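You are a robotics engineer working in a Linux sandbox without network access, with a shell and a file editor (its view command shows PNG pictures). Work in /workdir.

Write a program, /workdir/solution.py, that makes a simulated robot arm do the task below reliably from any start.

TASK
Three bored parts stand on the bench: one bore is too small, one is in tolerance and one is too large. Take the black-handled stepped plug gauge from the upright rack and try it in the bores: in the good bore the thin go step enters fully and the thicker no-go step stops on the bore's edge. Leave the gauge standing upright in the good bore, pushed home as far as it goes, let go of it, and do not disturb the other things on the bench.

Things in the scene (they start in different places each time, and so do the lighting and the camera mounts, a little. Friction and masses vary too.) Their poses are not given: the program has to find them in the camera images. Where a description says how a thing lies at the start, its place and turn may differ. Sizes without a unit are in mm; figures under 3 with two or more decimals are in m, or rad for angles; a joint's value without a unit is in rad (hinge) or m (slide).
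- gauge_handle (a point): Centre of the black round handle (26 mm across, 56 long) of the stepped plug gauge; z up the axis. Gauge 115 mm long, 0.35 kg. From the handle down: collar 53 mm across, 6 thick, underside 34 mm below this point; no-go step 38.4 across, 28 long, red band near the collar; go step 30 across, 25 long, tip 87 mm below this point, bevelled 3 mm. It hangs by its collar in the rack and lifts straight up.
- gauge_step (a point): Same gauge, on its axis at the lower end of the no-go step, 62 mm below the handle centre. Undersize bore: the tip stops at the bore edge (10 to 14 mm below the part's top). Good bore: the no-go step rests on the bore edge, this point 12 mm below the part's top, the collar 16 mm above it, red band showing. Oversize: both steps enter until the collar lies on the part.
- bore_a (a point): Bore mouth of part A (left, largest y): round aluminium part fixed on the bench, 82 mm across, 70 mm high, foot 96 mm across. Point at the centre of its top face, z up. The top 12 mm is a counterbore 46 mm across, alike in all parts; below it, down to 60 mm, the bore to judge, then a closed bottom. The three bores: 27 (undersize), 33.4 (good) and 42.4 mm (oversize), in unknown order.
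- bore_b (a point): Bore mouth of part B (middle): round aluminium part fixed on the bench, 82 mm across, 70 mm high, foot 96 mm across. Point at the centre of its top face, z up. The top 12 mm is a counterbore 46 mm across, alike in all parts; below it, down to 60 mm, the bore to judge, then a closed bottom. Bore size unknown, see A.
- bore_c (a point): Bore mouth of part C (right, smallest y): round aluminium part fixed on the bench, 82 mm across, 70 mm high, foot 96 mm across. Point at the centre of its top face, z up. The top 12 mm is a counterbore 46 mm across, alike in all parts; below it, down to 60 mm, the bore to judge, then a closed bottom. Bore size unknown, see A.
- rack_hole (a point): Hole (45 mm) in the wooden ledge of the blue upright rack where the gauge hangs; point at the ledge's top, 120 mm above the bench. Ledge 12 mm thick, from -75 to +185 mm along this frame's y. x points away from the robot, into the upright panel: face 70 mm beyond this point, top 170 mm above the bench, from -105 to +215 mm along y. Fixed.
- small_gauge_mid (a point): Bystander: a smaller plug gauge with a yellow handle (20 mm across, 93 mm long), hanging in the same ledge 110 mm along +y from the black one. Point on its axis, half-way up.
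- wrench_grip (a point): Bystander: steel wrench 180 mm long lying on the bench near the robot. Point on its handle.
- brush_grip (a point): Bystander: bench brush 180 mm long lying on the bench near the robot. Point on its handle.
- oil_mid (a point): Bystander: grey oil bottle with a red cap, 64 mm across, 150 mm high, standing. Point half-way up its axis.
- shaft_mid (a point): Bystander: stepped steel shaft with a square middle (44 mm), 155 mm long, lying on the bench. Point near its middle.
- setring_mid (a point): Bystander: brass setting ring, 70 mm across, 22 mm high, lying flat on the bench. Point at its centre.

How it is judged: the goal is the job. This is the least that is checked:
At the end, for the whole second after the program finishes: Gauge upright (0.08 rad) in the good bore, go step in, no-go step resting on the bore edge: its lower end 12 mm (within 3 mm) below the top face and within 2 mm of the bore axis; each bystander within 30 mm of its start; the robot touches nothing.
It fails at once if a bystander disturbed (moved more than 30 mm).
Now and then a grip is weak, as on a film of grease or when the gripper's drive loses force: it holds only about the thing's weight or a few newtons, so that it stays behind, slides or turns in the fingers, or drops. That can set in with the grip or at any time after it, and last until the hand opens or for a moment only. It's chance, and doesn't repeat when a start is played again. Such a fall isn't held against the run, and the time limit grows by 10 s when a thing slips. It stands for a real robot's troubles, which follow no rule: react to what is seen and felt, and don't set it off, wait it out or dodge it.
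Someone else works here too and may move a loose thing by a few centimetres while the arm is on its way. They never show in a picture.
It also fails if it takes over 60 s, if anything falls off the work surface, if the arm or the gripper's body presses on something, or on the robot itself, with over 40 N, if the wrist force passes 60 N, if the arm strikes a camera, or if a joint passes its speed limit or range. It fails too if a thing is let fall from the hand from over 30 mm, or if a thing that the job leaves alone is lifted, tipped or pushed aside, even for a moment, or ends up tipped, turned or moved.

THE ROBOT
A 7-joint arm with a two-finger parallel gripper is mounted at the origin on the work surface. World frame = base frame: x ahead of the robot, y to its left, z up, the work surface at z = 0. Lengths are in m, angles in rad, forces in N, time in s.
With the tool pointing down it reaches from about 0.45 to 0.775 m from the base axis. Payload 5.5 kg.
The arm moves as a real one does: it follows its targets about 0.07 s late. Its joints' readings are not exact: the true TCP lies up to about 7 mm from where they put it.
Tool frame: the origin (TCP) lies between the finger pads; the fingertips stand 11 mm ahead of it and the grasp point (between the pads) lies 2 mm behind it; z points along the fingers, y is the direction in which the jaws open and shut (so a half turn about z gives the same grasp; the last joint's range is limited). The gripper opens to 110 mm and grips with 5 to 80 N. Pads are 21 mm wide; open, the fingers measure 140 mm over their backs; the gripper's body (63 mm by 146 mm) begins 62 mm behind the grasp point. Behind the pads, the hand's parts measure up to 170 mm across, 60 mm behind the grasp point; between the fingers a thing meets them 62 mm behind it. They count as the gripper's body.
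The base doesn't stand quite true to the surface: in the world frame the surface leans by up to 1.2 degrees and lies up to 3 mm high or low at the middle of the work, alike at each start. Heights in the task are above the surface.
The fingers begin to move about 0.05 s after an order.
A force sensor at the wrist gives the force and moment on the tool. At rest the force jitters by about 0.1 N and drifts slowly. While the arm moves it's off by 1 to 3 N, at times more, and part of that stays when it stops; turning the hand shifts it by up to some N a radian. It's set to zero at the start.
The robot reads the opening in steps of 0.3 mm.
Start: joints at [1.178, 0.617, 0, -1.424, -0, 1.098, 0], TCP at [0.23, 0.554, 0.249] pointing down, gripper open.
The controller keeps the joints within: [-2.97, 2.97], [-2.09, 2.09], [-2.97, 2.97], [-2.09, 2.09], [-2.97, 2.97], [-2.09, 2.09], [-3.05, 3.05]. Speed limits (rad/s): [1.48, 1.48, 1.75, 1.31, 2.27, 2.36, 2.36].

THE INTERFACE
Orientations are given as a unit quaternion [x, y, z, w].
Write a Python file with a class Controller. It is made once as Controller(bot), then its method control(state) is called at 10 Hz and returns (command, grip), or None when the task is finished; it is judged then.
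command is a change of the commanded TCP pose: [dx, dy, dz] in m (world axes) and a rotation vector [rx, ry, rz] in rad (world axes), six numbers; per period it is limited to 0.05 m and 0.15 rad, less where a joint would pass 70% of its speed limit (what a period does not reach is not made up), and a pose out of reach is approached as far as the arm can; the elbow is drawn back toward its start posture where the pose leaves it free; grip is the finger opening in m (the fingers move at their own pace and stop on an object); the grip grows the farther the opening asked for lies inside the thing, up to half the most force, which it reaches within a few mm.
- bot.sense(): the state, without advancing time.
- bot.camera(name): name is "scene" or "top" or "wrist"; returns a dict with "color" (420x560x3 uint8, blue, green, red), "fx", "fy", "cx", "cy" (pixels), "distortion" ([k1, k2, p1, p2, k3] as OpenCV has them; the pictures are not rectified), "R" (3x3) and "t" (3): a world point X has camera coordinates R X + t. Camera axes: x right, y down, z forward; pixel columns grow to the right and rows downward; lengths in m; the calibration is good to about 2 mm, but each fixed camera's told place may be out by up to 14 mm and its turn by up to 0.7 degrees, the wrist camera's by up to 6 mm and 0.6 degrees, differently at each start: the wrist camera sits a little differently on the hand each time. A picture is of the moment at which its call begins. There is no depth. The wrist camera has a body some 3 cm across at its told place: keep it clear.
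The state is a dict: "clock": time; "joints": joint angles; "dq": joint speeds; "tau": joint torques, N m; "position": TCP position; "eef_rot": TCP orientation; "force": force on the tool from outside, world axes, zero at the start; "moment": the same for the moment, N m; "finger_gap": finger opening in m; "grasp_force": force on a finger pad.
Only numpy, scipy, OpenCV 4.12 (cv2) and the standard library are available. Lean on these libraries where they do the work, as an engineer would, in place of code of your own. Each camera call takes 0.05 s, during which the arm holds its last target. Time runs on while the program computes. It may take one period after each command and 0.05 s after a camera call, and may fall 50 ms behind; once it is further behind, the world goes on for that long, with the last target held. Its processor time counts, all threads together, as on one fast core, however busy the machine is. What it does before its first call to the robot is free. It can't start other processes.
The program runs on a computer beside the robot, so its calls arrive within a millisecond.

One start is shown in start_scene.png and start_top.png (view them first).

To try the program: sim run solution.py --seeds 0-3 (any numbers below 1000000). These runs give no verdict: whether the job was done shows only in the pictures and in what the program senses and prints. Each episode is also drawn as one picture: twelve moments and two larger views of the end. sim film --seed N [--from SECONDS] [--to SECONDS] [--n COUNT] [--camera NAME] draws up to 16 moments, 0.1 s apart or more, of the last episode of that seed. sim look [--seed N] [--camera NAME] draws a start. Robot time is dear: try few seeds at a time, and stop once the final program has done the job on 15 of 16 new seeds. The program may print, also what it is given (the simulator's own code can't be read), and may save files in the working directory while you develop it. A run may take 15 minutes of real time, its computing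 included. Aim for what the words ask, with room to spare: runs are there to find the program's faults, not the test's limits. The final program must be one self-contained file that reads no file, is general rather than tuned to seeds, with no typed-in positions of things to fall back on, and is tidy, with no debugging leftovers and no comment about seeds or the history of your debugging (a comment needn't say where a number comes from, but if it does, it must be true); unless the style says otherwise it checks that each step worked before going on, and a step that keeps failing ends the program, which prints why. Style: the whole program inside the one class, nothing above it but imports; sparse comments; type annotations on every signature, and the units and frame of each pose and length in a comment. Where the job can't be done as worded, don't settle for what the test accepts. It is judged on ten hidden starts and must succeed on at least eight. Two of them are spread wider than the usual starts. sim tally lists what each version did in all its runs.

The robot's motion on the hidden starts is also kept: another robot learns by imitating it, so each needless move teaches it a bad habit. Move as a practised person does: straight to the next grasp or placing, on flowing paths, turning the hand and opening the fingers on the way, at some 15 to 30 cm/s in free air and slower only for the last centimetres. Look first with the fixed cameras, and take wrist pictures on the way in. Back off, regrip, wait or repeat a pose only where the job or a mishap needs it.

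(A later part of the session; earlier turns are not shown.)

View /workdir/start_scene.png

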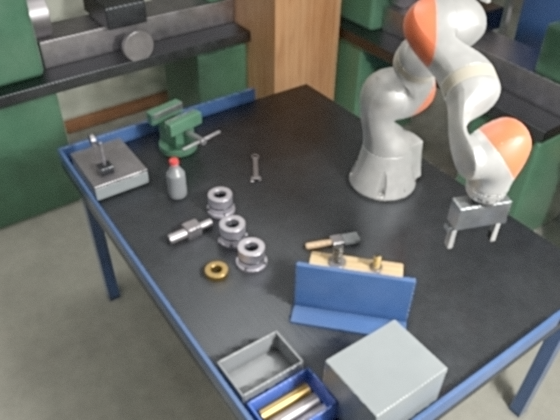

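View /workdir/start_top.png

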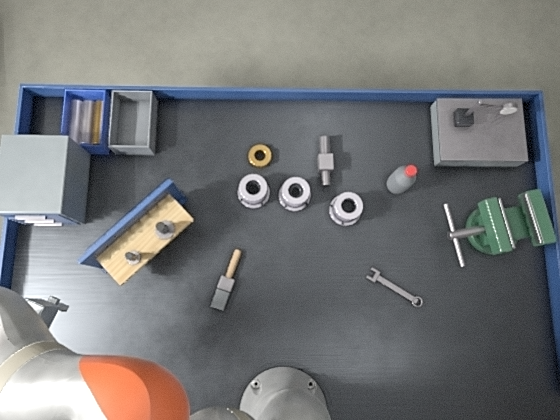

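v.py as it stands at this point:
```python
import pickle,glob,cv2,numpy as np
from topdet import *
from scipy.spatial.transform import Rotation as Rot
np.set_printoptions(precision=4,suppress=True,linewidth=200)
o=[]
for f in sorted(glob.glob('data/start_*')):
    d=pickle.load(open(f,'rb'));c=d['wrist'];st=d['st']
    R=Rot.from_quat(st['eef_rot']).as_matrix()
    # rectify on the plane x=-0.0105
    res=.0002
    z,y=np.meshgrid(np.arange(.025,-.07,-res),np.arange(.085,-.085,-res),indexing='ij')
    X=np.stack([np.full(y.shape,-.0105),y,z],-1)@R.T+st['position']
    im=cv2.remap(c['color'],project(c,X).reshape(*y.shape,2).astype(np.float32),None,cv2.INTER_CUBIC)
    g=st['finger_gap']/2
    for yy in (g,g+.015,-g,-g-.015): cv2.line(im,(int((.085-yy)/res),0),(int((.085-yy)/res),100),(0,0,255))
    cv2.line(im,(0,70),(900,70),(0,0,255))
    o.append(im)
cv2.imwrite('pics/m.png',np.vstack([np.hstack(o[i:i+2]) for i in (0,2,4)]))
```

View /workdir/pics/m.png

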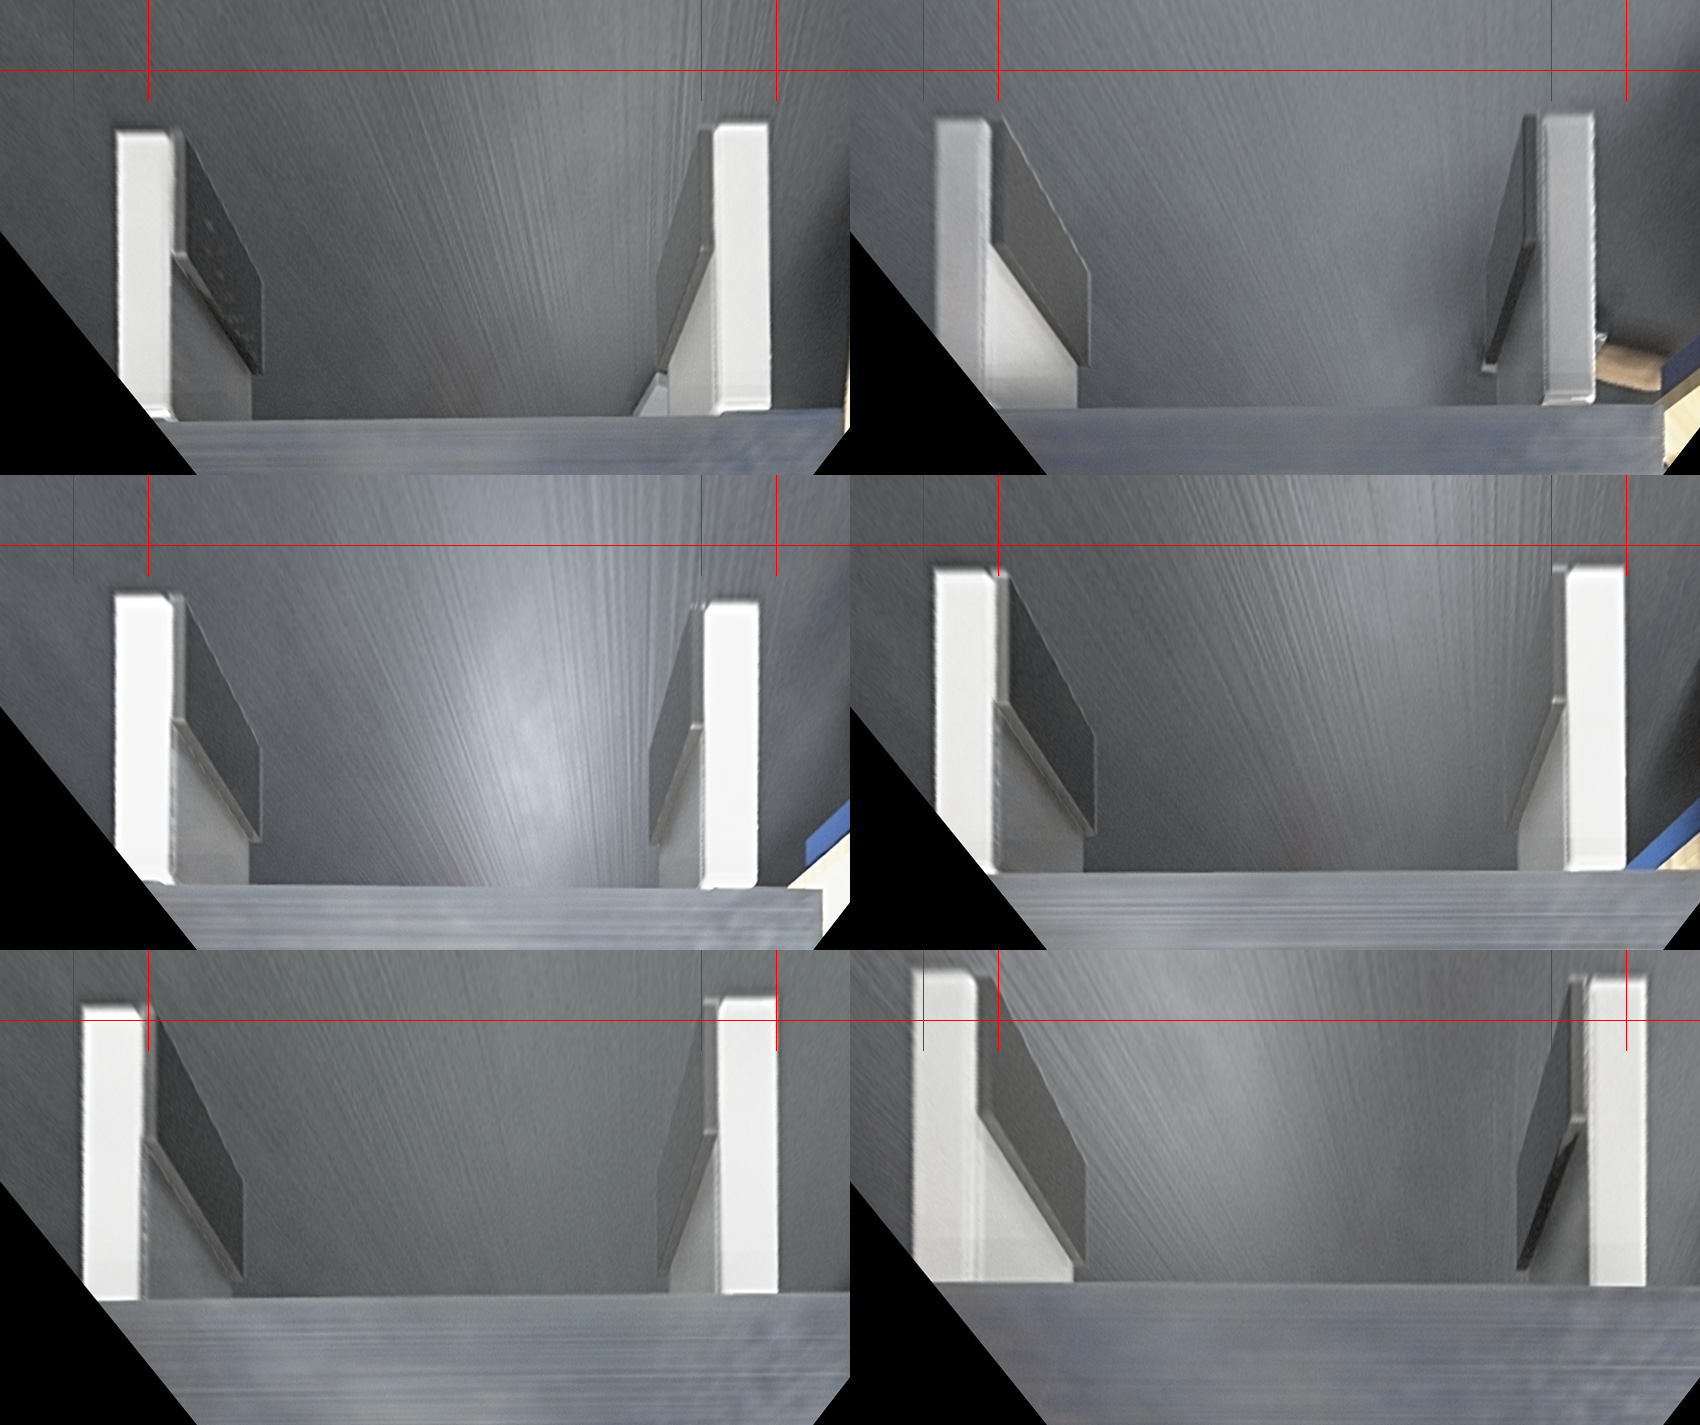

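```bash
cd /workdir; cat > per.py <<'E'
from types import SimpleNamespace
import cv2,numpy as np
from scipy.optimize import least_squares
from scipy.spatial.transform import Rotation
class P:
    def __init__(self):
        cv2.setNumThreads(1); self.maps={}; self.mount=np.zeros(3)
    def mk(self,name,shot,state):
        K = np.array([[shot["fx"], 0, shot["cx"]], [0, shot["fy"], shot["cy"]], [0, 0, 1]])
        if name not in self.maps:
            self.maps[name] = cv2.initUndistortRectifyMap(K, np.array(shot["distortion"], float), None, K, shot["color"].shape[1::-1], cv2.CV_32FC1)
        R = np.array(shot["R"]); hand = Rotation.from_quat(state["eef_rot"]).as_matrix()
        eye = -R.T @ shot["t"] + (hand @ self.mount if name == "wrist" else 0)
        return SimpleNamespace(image=cv2.remap(shot["color"], *self.maps[name], cv2.INTER_LINEAR), KR=K @ R, eye=eye, hand=hand, tcp=np.array(state["position"]), gap=state["finger_gap"])
    @staticmethod
    def project(view,points):
        h = (points - view.eye) @ view.KR.T
        return h[..., :2] / h[..., 2:]
    def sample(self,view,image,points):
        uv = self.project(view, points).astype(np.float32)
        return cv2.remap(image, uv.reshape(-1, uv.shape[-2], 2), None, cv2.INTER_LINEAR).reshape(points.shape[:-1] + image.shape[2:])
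    @staticmethod
    def plan_view(view,centre,half,res):
        corner = centre - [half * res, half * res, 0] - view.eye
        H = view.KR @ np.column_stack([[res, 0, 0], [0, res, 0], corner])
        return cv2.warpPerspective(view.image, H, (2 * half + 1,) * 2, flags=cv2.INTER_LINEAR | cv2.WARP_INVERSE_MAP)
    def calibrate(self,views):
        best=np.zeros(3)
        grads=[]
        for view in views:
            g=cv2.GaussianBlur(view.image.mean(2,dtype=np.float32),(0,0),1.0)
            grads.append(np.dstack([cv2.Sobel(g,-1,1,0),cv2.Sobel(g,-1,0,1)])/8)
        for step,n in ((.001,8),(.00025,4)):
            shifts=best+np.mgrid[-n:n+1,-n:n+1,-n:n+1].reshape(3,-1).T*step
            score=0
            for view,grad in zip(views,grads):
                for side in(-1,1):
                    y=side*(view.gap/2+np.array([.005,.013,.015]))
                    for a,b,ax in (([-.0105,y[2],.009],[-.0105,y[2],-.03],0),([-.0105,y[0],.011],[-.0105,y[1],.011],1)):
                        pts=view.tcp+(np.linspace(a,b,8)[None]-shifts[:,None])@view.hand.T
                        score=score+np.sqrt(np.abs(self.sample(view,grad,pts)[...,ax].mean(1)))
            best=shifts[np.argmax(score)]
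        return best,score.max()
    def rim_points(self,view,feature,centre,radius,reach,sign):
        ang=np.linspace(0,2*np.pi,72,endpoint=False)
        ray=np.column_stack([np.cos(ang),np.sin(ang),0*ang])
        r=radius+np.arange(-reach-.001,reach+.001,.00025)
        prof=self.sample(view,feature,centre+ray[:,None]*r[:,None])
        g=sign*cv2.Sobel(cv2.GaussianBlur(prof,(7,1),1.5),-1,1,0,ksize=1)[:,4:-4]
        k=g.argmax(1); s=g.max(1)
        keep=(s>.35*np.percentile(s,80))&(s>1.)&(prof.min(1)>0)
        return (centre+ray*r[4+k,None])[keep,:2]
    def fit_rims(self,view,feature,guess,rims):
        centre=guess
        for reach in(.004,.002):
            found=[self.rim_points(view,feature,centre,r,reach,s) for r,s in rims]
            pts=np.vstack(found); rad=np.concatenate([np.full(len(f),r) for f,(r,_) in zip(found,rims)])
            if len(pts)<25*len(rims): return None
            res=lambda p:(np.linalg.norm(pts-centre[:2]-p[:2],axis=1)-rad*(1+p[2]))
            f=least_squares(res,np.zeros(3),loss='cauchy',f_scale=.0005,x_scale=[1,1,30],gtol=1e-10,max_nfev=20)
            centre=view.eye+(centre+[*f.x[:2],0]-view.eye)/(1+f.x[2])
        return centre,(np.abs(f.fun)<.0007).sum()/72/len(rims)
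    def match(self,view,feat,guess,reach,rings):
        res=.001;n=int(rings[-1][0]/res)+1;m=int(reach/res)
        r=np.hypot(*np.mgrid[-n:n+1,-n:n+1])*res
        T=np.select([r<a for a,_ in rings],[v for _,v in rings],rings[-1][1]).astype(np.float32)
        s=cv2.matchTemplate(feat(self.plan_view(view,guess,n+m,res)),T,cv2.TM_CCOEFF_NORMED)
        _,best,_,at=cv2.minMaxLoc(s)
        return guess+[*((np.array(at)-m)*res),0],best
    @staticmethod
    def bright(im): return im.min(2).astype(np.float32)
    @staticmethod
    def warm(im):
        f=im.astype(np.float32); return 128+200*(f[...,2]-f[...,0])/(f[...,2]+f[...,0]+20)
if __name__=='__main__':
    import pickle,glob,time
    np.set_printoptions(precision=1,suppress=True,linewidth=200)
    for f in sorted(glob.glob('data/start_*')):
        d=pickle.load(open(f,'rb'));p=P();t=time.time();b,s=p.calibrate([p.mk('wrist',d['wrist'],d['st'])]);print(b*1e3,s,time.time()-t)
    for f in sorted(glob.glob('data/fly_*')):
        top,hole,parts,log=pickle.load(open(f,'rb'));p=P()
        print(f,[p.calibrate([p.mk('wrist',log[i][1],log[i][0])])[0]*1e3 for i in(0,4,10,20,28,46)])
        p.mount=p.calibrate([p.mk('wrist',log[0][1],log[0][0])])[0]
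        for i in range(8,32,2):
            v=p.mk('wrist',log[i][1],log[i][0]);t=time.time()
            g,s=p.match(v,p.warm,np.array([*hole,.126]),.035,[(.0265,-1),(.032,1)])
            r=p.fit_rims(v,p.warm(v.image),g,[(.0265,1)])
            print(' collar',i,g*1e3,round(s,2),r and (r[0]*1e3,round(r[1],2)),round(time.time()-t,3))
        for q in parts[:2]:
          for i in range(36,len(log),4):
            v=p.mk('wrist',log[i][1],log[i][0]);t=time.time()
            g,s=p.match(v,p.bright,np.array([*q,.07]),.035,[(.023,-1),(.041,1),(.044,0)])
            r=p.fit_rims(v,p.bright(v.image),g,[(.023,1),(.041,-1)])
            print(' part',i,g*1e3,round(s,2),r and (r[0]*1e3,round(r[1],2)),round(time.time()-t,3))
E
python per.py
```

```text
[-5.   2.5  1.5] 22.321398 0.024474620819091797
[-4.  -3.3  1.2] 17.565975 0.019188404083251953
[-5.8  1.  -1.2] 23.64896 0.017337322235107422
[-1.2  0.8  2. ] 24.728266 0.019271373748779297
[-0.8  0.8 -5.2] 22.530285 0.018236160278320312
[ 2.5  1.8 -3. ] 20.430714 0.01880359649658203
data/fly_0.474.pkl [array([-5. ,  2.5,  1.5]), array([-5.2,  2.5,  0.8]), array([-5.2,  2.5,  1. ]), array([-5.2,  2.3,  1. ]), array([-6. ,  1.8,  0. ]), array([-6.8,  2.8, -0.5])]
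 collar 8 [462.2 275.7 126. ] 0.49 (array([462.8, 268.7, 117.6]), np.float64(0.57)) 0.015
 collar 10 [461.2 275.7 126. ] 0.71 (array([462.4, 267.5, 115.2]), np.float64(0.81)) 0.006
 collar 12 [461.2 275.7 126. ] 0.72 (array([461.5, 270.2, 118. ]), np.float64(0.79)) 0.007
 collar 14 [461.2 273.7 126. ] 0.73 (array([460.9, 271.3, 119.2]), np.float64(0.75)) 0.007
 collar 16 [461.2 273.7 126. ] 0.75 (array([460.6, 272. , 119.4]), np.float64(0.74)) 0.007
 collar 18 [461.2 273.7 126. ] 0.76 (array([460.2, 272.5, 119.4]), np.float64(0.68)) 0.007
 collar 20 [461.2 273.7 126. ] 0.73 (array([460.2, 273.1, 120.9]), np.float64(0.72)) 0.007
 collar 22 [461.2 273.7 126. ] 0.73 (array([460. , 272.9, 120. ]), np.float64(0.72)) 0.008
 collar 24 [461.2 273.7 126. ] 0.73 (array([460.1, 273. , 120.2]), np.float64(0.76)) 0.006
 collar 26 [462.2 273.7 126. ] 0.72 (array([460.2, 272.8, 120.2]), np.float64(0.72)) 0.006
 collar 28 [462.2 273.7 126. ] 0.73 (array([460.3, 272.8, 120.8]), np.float64(0.74)) 0.007
 collar 30 [462.2 273.7 126. ] 0.73 (array([460.1, 272.8, 120.1]), np.float64(0.72)) 0.007
 part 36 [438. -63.  70.] 0.34 (array([441.7, -62.3,  73.8]), np.float64(0.29)) 0.014
 part 40 [441. -66.  70.] 0.81 (array([440.9, -66.8,  69.9]), np.float64(0.81)) 0.013
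 part 44 [442. -67.  70.] 0.88 (array([441.7, -67. ,  69.9]), np.float64(0.67)) 0.012
 part 48 [442. -67.  70.] 0.88 (array([441.9, -67.1,  69.7]), np.float64(0.68)) 0.011
 part 52 [442. -67.  70.] 0.89 (array([442.1, -67.2,  69.8]), np.float64(0.8)) 0.012
 part 56 [442. -67.  70.] 0.89 (array([442.2, -66.8,  70.4]), np.float64(0.79)) 0.013
 part 60 [442. -67.  70.] 0.89 (array([442.2, -66.7,  70.5]), np.float64(0.83)) 0.012
 part 64 [442. -66.  70.] 0.9 (array([442.6, -66.6,  71.2]), np.float64(0.87)) 0.013
 part 68 [443. -65.  70.] 0.91 (array([443. , -66.2,  71.6]), np.float64(0.88)) 0.012
 part 72 [443. -64.  70.] 0.89 (array([443.4, -66.1,  72.5]), np.float64(0.88)) 0.012
 part 36 [420.  60.  70.] 0.88 (array([419.5,  57.9,  68.1]), np.float64(0.75)) 0.012
 part 40 [421.  60.  70.] 0.89 (array([420.3,  58.7,  68.8]), np.float64(0.79)) 0.012
 part 44 [422.  59.  70.] 0.88 (array([420.7,  58.7,  68.1]), np.float64(0.74)) 0.012
 part 48 [422.  59.  70.] 0.9 (array([421.3,  59.1,  68.6]), np.float64(0.84)) 0.012
 part 52 [422.  59.  70.] 0.93 (array([421.5,  59.3,  69.2]), np.float64(0.92)) 0.012
 part 56 [422.  60.  70.] 0.94 (array([421.7,  59.7,  69.6]), np.float64(0.94)) 0.011
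 part 60 [422.  60.  70.] 0.95 (array([421.8,  60. ,  70. ]), np.float64(0.97)) 0.012
 part 64 [422.  60.  70.] 0.93 (array([422. ,  60.3,  70.1]), np.float64(0.99)) 0.012
 part 68 [422.  61.  70.] 0.8 (array([422.3,  61.4,  70. ]), np.float64(0.83)) 0.012
 part 72 [423.  62.  70.] 0.35 (array([423.5,  58.8,  72.9]), np.float64(0.33)) 0.012
data/fly_0.512.pkl [array([-4. , -3.3,  1.2]), array([-4.5, -3.3,  0. ]), array([-4.2, -3.5,  0.8]), array([-4.2, -3.5,  0.5]), array([-4.2, -3.8, -0.2]), array([-4.8, -3.8, -0.5])]
 collar 8 [500.9 241.2 126. ] 0.3 None 0.002
 collar 10 [524.9 188.2 126. ] 0.33 None 0.002
 collar 12 [524.9 188.2 126. ] 0.51 (array([525.5, 184.6, 122. ]), np.float64(0.76)) 0.005
 collar 14 [525.9 188.2 126. ] 0.62 (array([525.1, 185.3, 122.9]), np.float64(0.74)) 0.006
 collar 16 [525.9 187.2 126. ] 0.72 (array([524.9, 185.5, 122.7]), np.float64(0.78)) 0.005
 collar 18 [525.9 186.2 126. ] 0.76 (array([524.4, 185.5, 120.8]), np.float64(0.78)) 0.005
 collar 20 [525.9 186.2 126. ] 0.75 (array([524.2, 185.9, 121. ]), np.float64(0.79)) 0.005
 collar 22 [525.9 186.2 126. ] 0.75 (array([524.2, 185.9, 121.3]), np.float64(0.79)) 0.005
 collar 24 [525.9 186.2 126. ] 0.75 (array([524.2, 185.8, 121.6]), np.float64(0.76)) 0.005
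 collar 26 [525.9 186.2 126. ] 0.76 (array([524.4, 185.8, 121.5]), np.float64(0.79)) 0.004
 collar 28 [525.9 186.2 126. ] 0.76 (array([524.4, 185.8, 121.8]), np.float64(0.78)) 0.004
 collar 30 [525.9 186.2 126. ] 0.76 (array([524.3, 185.8, 121.5]), np.float64(0.78)) 0.005
 part 36 [533. -41.  70.] 0.82 (array([532.9, -40.7,  71.1]), np.float64(0.74)) 0.012
 part 40 [533. -41.  70.] 0.78 (array([533.1, -40.8,  71. ]), np.float64(0.67)) 0.011
 part 44 [533. -41.  70.] 0.71 (array([533.4, -40.9,  71. ]), np.float64(0.75)) 0.011
 part 48 [533. -40.  70.] 0.7 (array([533.6, -41.1,  70.6]), np.float64(0.79)) 0.012
 part 52 [534. -41.  70.] 0.88 (array([533.5, -41.5,  69.9]), np.float64(0.76)) 0.012
 part 56 [534. -41.  70.] 0.87 (array([533.4, -41.3,  69.5]), np.float64(0.64)) 0.012
 part 60 [534. -41.  70.] 0.87 (array([533.9, -41.2,  71. ]), np.float64(0.6)) 0.012
 part 64 [534. -41.  70.] 0.88 (array([533.1, -40.8,  68.9]), np.float64(0.64)) 0.013
 part 68 [534. -40.  70.] 0.91 (array([533.3, -40.2,  69.5]), np.float64(0.74)) 0.012
 part 72 [534. -40.  70.] 0.91 (array([533.5, -39.7,  70.2]), np.float64(0.88)) 0.012
 part 36 [ 513. -249.   70.] 0.0 None 0.008
 part 40 [ 513. -249.   70.] 0.0 None 0.008
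 part 44 [ 513. -249.   70.] 0.0 None 0.008
 part 48 [ 513. -249.   70.] 0.0 None 0.008
 part 52 [ 513. -179.   70.] 0.03 None 0.008
 part 56 [ 564. -229.   70.] 0.19 None 0.008
 part 60 [ 561. -241.   70.] 0.34 (array([ 560.9, -240.3,   71.6]), np.float64(0.53)) 0.012
 part 64 [ 561. -241.   70.] 0.86 (array([ 561. , -240.5,   72. ]), np.float64(0.77)) 0.012
 part 68 [ 561. -241.   70.] 0.86 (array([ 560.8, -240.4,   71.5]), np.float64(0.69)) 0.012
 part 72 [ 561. -239.   70.] 0.86 (array([ 560.8, -239.8,   71.2]), np.float64(0.58)) 0.012
data/fly_0.545.pkl [array([-5.8,  1. , -1.2]), array([-6.2,  1. , -1.5]), array([-6. ,  1.2, -0.8]), array([-3.8, -0.5,  4.5]), array([-6.2,  2. , -1.2]), array([-6.2,  1.2, -1. ])]
 collar 8 [510.4 248.9 126. ] 0.31 None 0.004
 collar 10 [535.4 205.9 126. ] 0.38 None 0.003
 collar 12 [533.4 206.9 126. ] 0.61 (array([533.2, 202.2, 120.1]), np.float64(0.64)) 0.007
 collar 14 [533.4 206.9 126. ] 0.59 (array([532.6, 203.1, 119.3]), np.float64(0.64)) 0.009
 collar 16 [533.4 206.9 126. ] 0.69 (array([532.3, 204.7, 119.5]), np.float64(0.69)) 0.01
 collar 18 [532.4 207.9 126. ] 0.65 (array([531.4, 205.6, 118.4]), np.float64(0.65)) 0.01
 collar 20 [532.4 207.9 126. ] 0.6 (array([530.6, 206.6, 117.1]), np.float64(0.61)) 0.008
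 collar 22 [532.4 208.9 126. ] 0.59 (array([530.6, 207.1, 117.4]), np.float64(0.67)) 0.008
 collar 24 [532.4 207.9 126. ] 0.59 (array([530.8, 207.1, 118.6]), np.float64(0.74)) 0.009
 collar 26 [532.4 207.9 126. ] 0.58 (array([530.9, 207.1, 119.9]), np.float64(0.72)) 0.009
 collar 28 [532.4 207.9 126. ] 0.59 (array([531. , 207.1, 120.1]), np.float64(0.69)) 0.008
 collar 30 [532.4 207.9 126. ] 0.59 (array([530.7, 207.2, 119.4]), np.float64(0.69)) 0.008
 part 36 [502.  39.  70.] 0.89 (array([501.6,  39.1,  70. ]), np.float64(0.65)) 0.016
 part 40 [502.  39.  70.] 0.89 (array([502.3,  38.5,  69.2]), np.float64(0.6)) 0.023
 part 44 [503.  39.  70.] 0.88 (array([502.4,  39. ,  68. ]), np.float64(0.72)) 0.016
 part 48 [504.  40.  70.] 0.89 (array([502.9,  39.7,  67.8]), np.float64(0.85)) 0.013
 part 52 [504.  39.  70.] 0.9 (array([503.3,  39.7,  68.2]), np.float64(0.94)) 0.014
 part 56 [505.  40.  70.] 0.85 (array([503.7,  40.7,  67.7]), np.float64(0.84)) 0.012
 part 60 [505.  40.  70.] 0.91 (array([503.5,  41.7,  67.4]), np.float64(0.92)) 0.013
 part 64 [505.  39.  70.] 0.9 (array([504.1,  41.4,  67. ]), np.float64(0.94)) 0.012
 part 68 [518.  11.  70.] 0.2 None 0.008
 part 72 [486.  11.  70.] 0.0 None 0.008
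 part 36 [ 540. -104.   70.] 0.35 (array([ 540.2, -103.6,   71.1]), np.float64(0.42)) 0.012
 part 40 [ 540. -103.   70.] 0.54 (array([ 541.4, -101. ,   74. ]), np.float64(0.56)) 0.013
 part 44 [ 541. -103.   70.] 0.87 (array([ 542.4, -100.8,   74.6]), np.float64(0.6)) 0.014
 part 48 [ 542. -103.   70.] 0.88 (array([ 542.9, -101.5,   72.9]), np.float64(0.65)) 0.014
 part 52 [ 542. -103.   70.] 0.88 (array([ 542.9, -101.8,   73. ]), np.float64(0.76)) 0.012
 part 56 [ 543. -102.   70.] 0.87 (array([ 543.1, -101.8,   72. ]), np.float64(0.89)) 0.012
 part 60 [ 543. -101.   70.] 0.9 (array([ 543.2, -101. ,   71.6]), np.float64(0.89)) 0.013
 part 64 [ 543. -101.   70.] 0.9 (array([ 543.3, -101.9,   71.4]), np.float64(0.91)) 0.011
 part 68 [ 545. -102.   70.] 0.81 (array([ 544.8, -101.4,   69.9]), np.float64(0.69)) 0.012
 part 72 [ 521. -118.   70.] 0.14 None 0.008
```

```bash
cd /workdir; cat > v.py <<'E'
from per import *
import pickle,glob
np.set_printoptions(precision=2,suppress=True,linewidth=200)
rows=[]
for f in sorted(glob.glob('data/fly_*')):
    top,hole,parts,log=pickle.load(open(f,'rb'));p=P()
    p.mount=p.calibrate([p.mk('wrist',log[0][1],log[0][0])])[0]
    for q in sorted(parts,key=lambda q:-q[1]):
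        row=[]
        for i in range(16,len(log),3):
            v=p.mk('wrist',log[i][1],log[i][0])
            g,s=p.match(v,p.bright,np.array([*q,.07]),.035,[(.023,-1),(.041,1),(.044,0)])
            if s<.7: continue
            r=p.fit_rims(v,p.bright(v.image),g,[(.023,1),(.041,-1)])
            if not r: continue
            c=r[0];d=c-v.eye;a0=np.arctan2(d[1],d[0]);tilt=np.hypot(*d[:2])/-d[2]
            ang=a0+np.linspace(-np.pi,np.pi,90);ray=np.column_stack([np.cos(ang),np.sin(ang),0*ang])
            rr=np.arange(.008,.026,.0002)
            im=p.sample(v,v.image,c-[0,0,.012]+ray[:,None]*rr[:,None])
            im=cv2.resize(cv2.convertScaleAbs(im,alpha=2),(150,150))
            for x in(.0135,.0167,.0212): cv2.line(im,(int((x-.008)/.018*150),0),(int((x-.008)/.018*150),15),(0,0,255))
            cv2.putText(im,'%.2f'%tilt,(0,145),0,.5,(0,255,0));row.append(im)
        row=row[:12];rows.append(np.hstack(row+[np.zeros((150,150,3),np.uint8)]*(12-len(row))))
cv2.imwrite('pics/m.png',np.vstack(rows))
E
python v.py
```

View /workdir/pics/m.png

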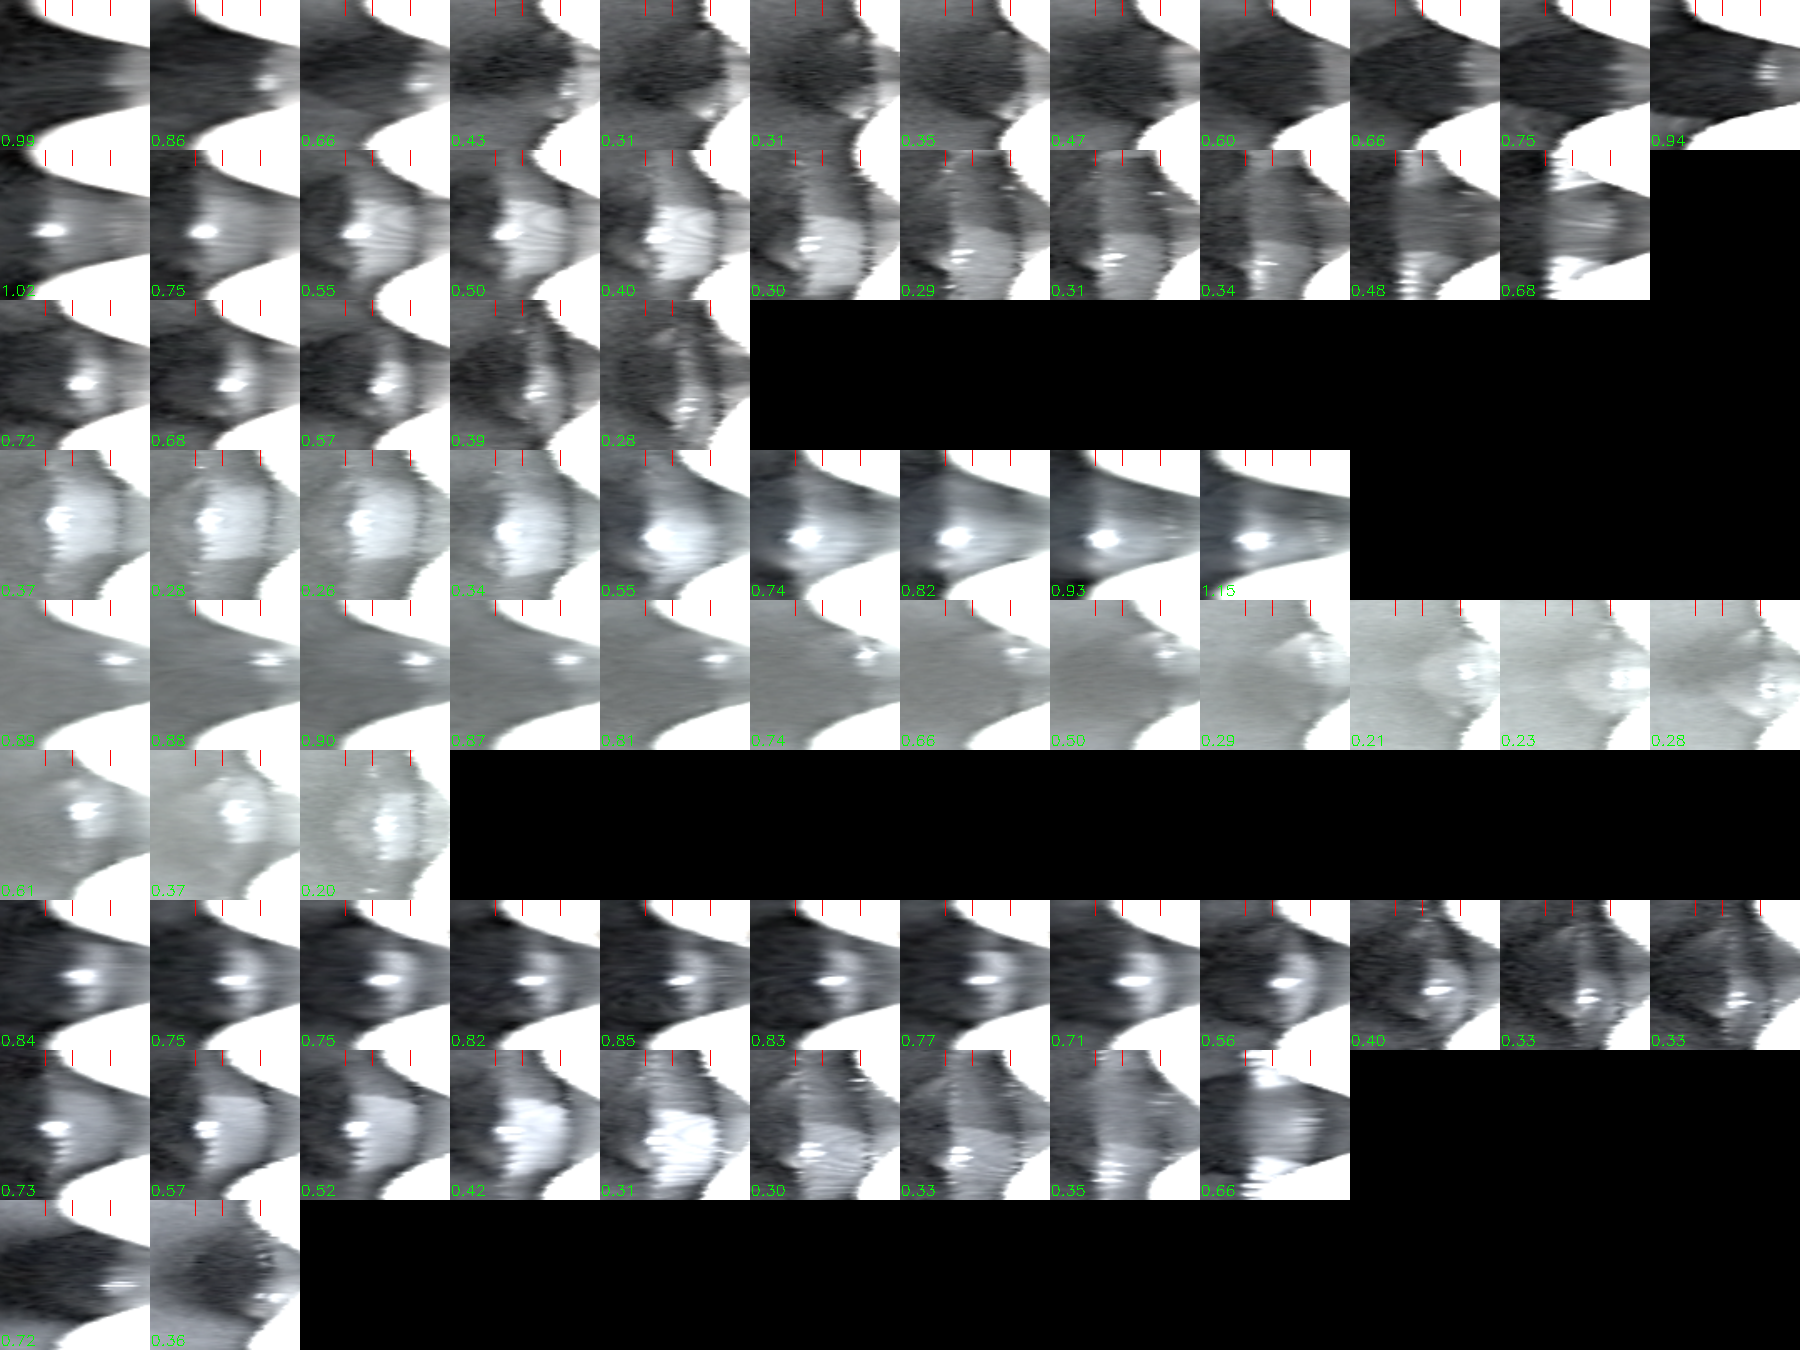

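```bash
cd /workdir; cat > solution.py <<'E'
from collections.abc import Callable, Generator
from itertools import permutations
from types import SimpleNamespace
from typing import Any

import cv2
import numpy as np
from scipy.optimize import least_squares
from scipy.spatial.transform import Rotation


class Controller:
    DT = 0.1
    UP = np.array([0.0, 0.0, 1.0])
    SPEED, ACCEL = 0.27, 0.7
    OPEN, SHUT = 0.062, 0.010
    PART_TOP, COLLAR_IN_RACK = 0.070, 0.126
    COLLAR_R = 0.0261
    BORE_R = (0.0135, 0.0167, 0.0212)
    TIP, STEP, HANDLE_TOP = 0.059, 0.034, 0.056

    def __init__(self, bot: Any) -> None:
        cv2.setNumThreads(1)
        self.bot = bot
        self.maps = {}
        self.mount = np.zeros(3)
        self.ticks = 0
        self.grip = self.OPEN
        self.velocity, self.spin = np.zeros(3), np.zeros(3)
        self.script = self.job()

    def control(self, state):
        self.state = state
        self.tcp = np.array(state["position"])
        self.hand = Rotation.from_quat(state["eef_rot"])
        self.force = np.array(state["force"])
        self.ticks += 1
        try:
            return next(self.script, None)
        except RuntimeError as why:
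            print(f"Stopped: {why}")
            return None

    def note(self, *a):
        pass

    def job(self):
        self.target, self.target_rot = self.tcp.copy(), self.hand
        self.survey()
        self.calibrate([self.look("wrist")])
        yield from self.pick()
        yield from self.carry()
        yield from self.insert()
        yield from self.release()

    def pick(self):
        def watch():
            if self.ticks % 2 == 0 and np.linalg.norm(self.tcp[:2] - self.collar.at[:2]) < 0.2 and self.tcp[2] > self.collar.at[2] + .045:
                view = self.look("wrist")
                self.see_collar(view)
                self.see_parts(view)
        rot = self.facing(self.collar.at)
        yield from self.travel(lambda: (self.collar.at + 0.024 * self.UP, rot), lambda: self.collar.at[2] + 0.12, watch)
        self.grip = self.SHUT
        for _ in range(15):
            yield self.step(np.zeros(3))
            if self.state["grasp_force"] > 10: break
        self.held = self.hand.inv().apply(self.collar.at - self.tcp)
        self.note('held', self.held)
        self.look('wrist')

    def carry(self):
        clear = self.tcp[2] + 0.075
        start = self.tcp.copy()
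        def watch():
            if self.ticks % 2 == 0:
                self.see_parts(self.look("wrist"))
        def goal():
            part = self.choose()
            rot = self.facing(part.at)
            if self.target[2] < start[2] + .045 and np.linalg.norm(self.target[:2]-start[:2]) < .02:
                return np.array([*start[:2], clear]), self.target_rot
            return part.at + (self.TIP + 0.008) * self.UP - rot.apply(self.held), rot
        yield from self.travel(goal, lambda: clear, watch)
        self.part = self.choose()

    def insert(self):
        rest = self.force.copy()
        for _ in range(60):
            depth = self.part.at[2] - (self.tcp + self.hand.apply(self.held))[2] + self.TIP
            f = self.force - rest
            self.note('ins', round(depth,4), f)
            if f[2] > 6 or depth > 0.044: break
            yield self.step(-self.UP * (0.04 if depth < 0.028 else 0.012))
        for _ in range(3):
            yield self.step(np.zeros(3))
            self.note('hold', self.force - rest, self.tcp - self.target)
        self.look('wrist')

    def release(self):
        self.grip = self.OPEN
        for _ in range(3):
            yield self.step(np.zeros(3))
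        goal = self.target + 0.07 * self.UP
        yield from self.travel(lambda: (goal, self.target_rot), lambda: 0, lambda: None)
        self.look('wrist')

    def choose(self):
        orders = list(permutations(range(3)))
        odds = np.exp([sum(p.votes[k] for p, k in zip(self.parts, order)) for order in orders])
        chance = np.array([sum(o for o, order in zip(odds, orders) if order[i] == 1) for i in range(3)]) / odds.sum()
        return next(p for p, c in zip(self.parts, chance) if c > 0.25)

    # Motion

    @staticmethod
    def facing(point):
        return Rotation.from_euler("yz", [np.pi, np.arctan2(point[1], point[0])])

    def step(self, velocity, spin=np.zeros(3)):
        self.velocity, self.spin = velocity, spin
        self.target = self.target + velocity * self.DT
        self.target_rot = Rotation.from_rotvec(spin * self.DT) * self.target_rot
        return np.concatenate([velocity, spin]) * self.DT, self.grip

    def pursue(self, error, velocity, speed, accel):
        distance = np.linalg.norm(error)
        kick = accel * self.DT
        pace = min(speed, distance / self.DT, np.sqrt(kick**2 / 4 + 1.6 * accel * distance) - kick / 2 + 0.005)
        change = error * pace / max(distance, 1e-9) - velocity
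        return velocity + change * min(1.0, kick / max(np.linalg.norm(change), 1e-9))

    def travel(self, goal, clear, watch):
        for _ in range(120):
            watch()
            point, rot = goal()
            error = point - self.target
            turn = (rot * self.target_rot.inv()).as_rotvec()
            if np.linalg.norm(error) < 0.001 and np.linalg.norm(turn) < 0.01:
                return
            away = np.linalg.norm(error[:2])
            error[2] += np.clip(2.0 * (away - 0.002), 0, max(clear() - point[2], 0))
            across = self.pursue(error[:2], self.velocity[:2], self.SPEED, self.ACCEL)
            rise = self.pursue(error[2:], self.velocity[2:], 0.2, self.ACCEL)
            rate = np.clip(np.linalg.norm(turn) * self.SPEED / max(away, 0.01) * 1.2, 0.1, 0.9)
            yield self.step(np.concatenate([across, rise]), self.pursue(turn, self.spin, rate, 2.5))
        raise RuntimeError("the arm did not reach its goal")

    # Vision

    def look(self, name):
        state = self.bot.sense()
        shot = self.bot.camera(name)
        K = np.array([[shot["fx"], 0, shot["cx"]], [0, shot["fy"], shot["cy"]], [0, 0, 1]])
        if name not in self.maps:
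            self.maps[name] = cv2.initUndistortRectifyMap(K, np.array(shot["distortion"], float), None, K, shot["color"].shape[1::-1], cv2.CV_32FC1)
        R = np.array(shot["R"]); hand = Rotation.from_quat(state["eef_rot"]).as_matrix()
        eye = -R.T @ shot["t"] + (hand @ self.mount if name == "wrist" else 0)
        return SimpleNamespace(image=cv2.remap(shot["color"], *self.maps[name], cv2.INTER_LINEAR), KR=K @ R, eye=eye, hand=hand, tcp=np.array(state["position"]), gap=state["finger_gap"])

    def survey(self):
        view = self.look("top")
        res, half = 0.002, 300
        middle = np.array([0.6, 0.0, self.PART_TOP])
        score = self.ring_score(self.brightness(self.plan_view(view, middle, half, res)), res, [(.023,-1),(.041,1),(.048,0)])
        self.parts = []
        for _ in range(3):
            _, best, _, at = cv2.minMaxLoc(score)
            if best < 0.6:
                raise RuntimeError("the three parts are not all in sight")
            cv2.circle(score, at, 35, -1.0, -1)
            self.parts.append(self.track(middle + [*((np.array(at) - len(score) // 2) * res), 0]))
        self.parts.sort(key=lambda p: -p.at[1])
        middle[2] = 0.120
        hsv = cv2.cvtColor(cv2.GaussianBlur(self.plan_view(view, middle, half, res), (0, 0), 1), cv2.COLOR_BGR2HSV)
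        wood = cv2.inRange(hsv, (8, 40, 100), (35, 200, 255))
        outline = max(cv2.findContours(wood, cv2.RETR_EXTERNAL, cv2.CHAIN_APPROX_NONE)[0], key=cv2.contourArea)
        centre, (w, h), angle = cv2.minAreaRect(outline)
        centre = middle[:2] + (np.array(centre) - half) * res
        angle = np.radians(angle if w < h else angle + 90)
        x = np.array([np.cos(angle), np.sin(angle)])
        x *= np.sign(x @ centre)
        y = np.array([-x[1], x[0]])
        hole = centre - 0.055 * y + (min(w, h) * res / 2 - 0.070) * x
        self.collar = self.track(np.array([*hole, self.COLLAR_IN_RACK]))

    @staticmethod
    def track(at):
        return SimpleNamespace(at=at, info=np.diag([0.03, 0.03, 0.008]) ** 0 * np.eye(3) / np.array([0.03, 0.03, 0.008]) ** 2, seen=0, votes=np.zeros(3))

    @staticmethod
    def update(track, view, at):
        ray = at - view.eye
        along = np.outer(ray, ray) / (ray @ ray)
        info = (along / 0.015**2 + (np.eye(3) - along) / 0.003**2) / (ray @ ray)
        track.info = 0.7 * track.info + info
        track.at = track.at + np.linalg.solve(track.info, info @ (at - track.at))
        track.seen += 1

    def see_collar(self, view):
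        guess, score = self.match(view, self.warmth, self.collar.at, 0.012 if self.collar.seen else 0.04, [(.0265,-1),(.032,1)])
        at = self.fit_rims(view, self.warmth(view.image), guess, [(self.COLLAR_R, 1)]) if score > 0.45 else None
        self.note('collar', round(score,2), at)
        if at is not None:
            self.update(self.collar, view, at)

    def see_parts(self, view):
        bright = self.brightness(view.image)
        for i, part in enumerate(self.parts):
            u, v = self.project(view, part.at)
            if not (0 < u < bright.shape[1] and 0 < v < bright.shape[0]):
                continue
            guess, score = self.match(view, self.brightness, part.at, 0.008 if part.seen else 0.04, [(.023,-1),(.041,1),(.044,0)])
            at = self.fit_rims(view, bright, guess, [(.023, 1), (.041, -1)]) if score > 0.55 else None
            if at is None:
                continue
            self.update(part, view, at)
            ray = at - view.eye
            angles = np.arctan2(ray[1], ray[0]) + np.linspace(-0.7, 0.7, 15)
            spokes = np.column_stack([np.cos(angles), np.sin(angles), 0 * angles])
            radii = (np.array(self.BORE_R)[:, None] + [-0.0015, -0.0008, 0.0008, 0.0015]).ravel()
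            level = self.sample(view, bright, at - 0.012 * self.UP + spokes[:, None] * radii[:, None])
            rise = np.maximum(level.mean(0).reshape(3, 4) @ [-0.5, -0.5, 0.5, 0.5], 0) + 1.5
            if score > 0.75:
                part.votes = 0.8 * part.votes + np.log(rise / rise.sum())
            self.note('part', i, round(score,2), at, rise.round(1))

    @staticmethod
    def project(view,points):
        h = (points - view.eye) @ view.KR.T
        return h[..., :2] / h[..., 2:]
    def sample(self,view,image,points):
        uv = self.project(view, points).astype(np.float32)
        return cv2.remap(image, uv, None, cv2.INTER_LINEAR)
    @staticmethod
    def plan_view(view,centre,half,res):
        corner = centre - [half * res, half * res, 0] - view.eye
        H = view.KR @ np.column_stack([[res, 0, 0], [0, res, 0], corner])
        return cv2.warpPerspective(view.image, H, (2 * half + 1,) * 2, flags=cv2.INTER_LINEAR | cv2.WARP_INVERSE_MAP)
    def calibrate(self,views):
        best=np.zeros(3)
        grads=[]
        for view in views:
            g=cv2.GaussianBlur(view.image.mean(2,dtype=np.float32),(0,0),1.0)
            grads.append(np.dstack([cv2.Sobel(g,-1,1,0),cv2.Sobel(g,-1,0,1)])/8)
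        for step,n in ((.001,8),(.00025,4)):
            shifts=best+np.mgrid[-n:n+1,-n:n+1,-n:n+1].reshape(3,-1).T*step
            score=0
            for view,grad in zip(views,grads):
                for side in(-1,1):
                    y=side*(view.gap/2+np.array([.005,.013,.015]))
                    for a,b,ax in (([-.0105,y[2],.009],[-.0105,y[2],-.03],0),([-.0105,y[0],.011],[-.0105,y[1],.011],1)):
                        pts=view.tcp+(np.linspace(a,b,8)[None]-shifts[:,None])@view.hand.T
                        score=score+np.sqrt(np.abs(self.sample(view,grad,pts)[...,ax].mean(1)))
            best=shifts[np.argmax(score)]
        self.mount = best
        self.note('mount', best, score.max())
    def rim_points(self,view,feature,centre,radius,reach,sign):
        ang=np.linspace(0,2*np.pi,72,endpoint=False)
        ray=np.column_stack([np.cos(ang),np.sin(ang),0*ang])
        r=radius+np.arange(-reach-.001,reach+.001,.00025)
        prof=self.sample(view,feature,centre+ray[:,None]*r[:,None])
        g=sign*cv2.Sobel(cv2.GaussianBlur(prof,(7,1),1.5),-1,1,0,ksize=1)[:,4:-4]
        k=g.argmax(1); s=g.max(1)
        keep=(s>.35*np.percentile(s,80))&(s>1.)&(prof.min(1)>0)
        return (centre+ray*r[4+k,None])[keep,:2]
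    def fit_rims(self,view,feature,guess,rims):
        centre=guess
        for reach in(.004,.002):
            found=[self.rim_points(view,feature,centre,r,reach,s) for r,s in rims]
            pts=np.vstack(found); rad=np.concatenate([np.full(len(f),r) for f,(r,_) in zip(found,rims)])
            if len(pts)<25*len(rims): return None
            res=lambda p:(np.linalg.norm(pts-centre[:2]-p[:2],axis=1)-rad*(1+p[2]))
            f=least_squares(res,np.zeros(3),loss='cauchy',f_scale=.0005,x_scale=[1,1,30],gtol=1e-10,max_nfev=20)
            centre=view.eye+(centre+[*f.x[:2],0]-view.eye)/(1+f.x[2])
        return centre if (np.abs(f.fun)<.0007).sum()/72/len(rims) > .5 else None
    @staticmethod
    def ring_score(feature,res,rings):
        n=int(rings[-1][0]/res)+1
        r=np.hypot(*np.mgrid[-n:n+1,-n:n+1])*res
        T=np.select([r<a for a,_ in rings],[v for _,v in rings],rings[-1][1]).astype(np.float32)
        return cv2.matchTemplate(feature,T,cv2.TM_CCOEFF_NORMED)
    def match(self,view,feat,guess,reach,rings):
        res=.001
        s=self.ring_score(feat(self.plan_view(view,guess,int((rings[-1][0]+reach)/res),res)),res,rings)
        _,best,_,at=cv2.minMaxLoc(s)
        return guess+[*((np.array(at)-len(s)//2)*res),0],best
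    @staticmethod
    def brightness(im): return cv2.cvtColor(im,cv2.COLOR_BGR2GRAY).astype(np.float32) if 0 else np.minimum(np.minimum(im[...,0],im[...,1]),im[...,2]).astype(np.float32)
    @staticmethod
    def warmth(im):
        f=im.astype(np.float32); return 128+200*(f[...,2]-f[...,0])/(f[...,2]+f[...,0]+20)
E
cat > dbg_tail.py <<'E'

import pickle as _pk, time as _t
_Base = Controller
class Controller(_Base):
    def __init__(s, bot):
        super().__init__(bot); s.L=dict(views=[],ticks=[],notes=[]); s.name=None
        np.set_printoptions(precision=4,suppress=True,linewidth=200)
    def note(s,*a):
        s.L['notes'].append('%.2f '%s.state['clock']+' '.join(map(str,a)))
    def look(s,name):
        v=super().look(name); s.L['views'].append((name,s.state['clock'],v))
        if s.name is None:
            s.name='data/run_%05d.pkl'%(int(abs(v.eye[0])*1e6)%100000); print(s.name)
        return v
    def control(s,st):
        try: r=super().control(st)
        except Exception:
            import traceback; print(traceback.format_exc()); r=None
        s.L['ticks'].append((st,s.target.copy(),s.grip))
        if r is None: _pk.dump(s.L,open(s.name,'wb'))
        return r
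E
cat > show.py <<'E'
import pickle,sys,numpy as np
np.set_printoptions(precision=1,suppress=True,linewidth=200)
L=pickle.load(open(f'data/run_{sys.argv[1]}.pkl','rb'))
rows=[(float(n.split()[0]),0,'    '+n) for n in L['notes']]
if len(sys.argv)>2:
  rows+=[(round(st['clock'],2),-1,f"{st['clock']:.2f} p{st['position']*1e3} e{(t-st['position'])*1e3} F{st['force']} M{st['moment']*100} gap {st['finger_gap']*1e3:.1f} gf {st['grasp_force']:.1f}") for st,t,g in L['ticks']]
for r in sorted(rows,key=lambda r:r[:2]): print(r[2])
E
cat solution.py dbg_tail.py > dev.py; sim run dev.py --seeds 0-1
```

```text
seed 0: ran (10.5 s)
  peaks (forces smoothed over 0.04 s; joint_speed as a share of its limit): {'wrist_N': 33.19, 'joint_speed': 0.36}
  printed:
    data/run_01012.pkl
seed 1: ran (13.45 s)
  peaks (forces smoothed over 0.04 s; joint_speed as a share of its limit): {'wrist_N': 7.35, 'joint_speed': 0.64}
  printed:
    data/run_73706.pkl
seed 0 drawn, picture: /workdir/pics/film_11_0.png
seed 1 drawn, picture: /workdir/pics/film_11_1.png
2 run
```

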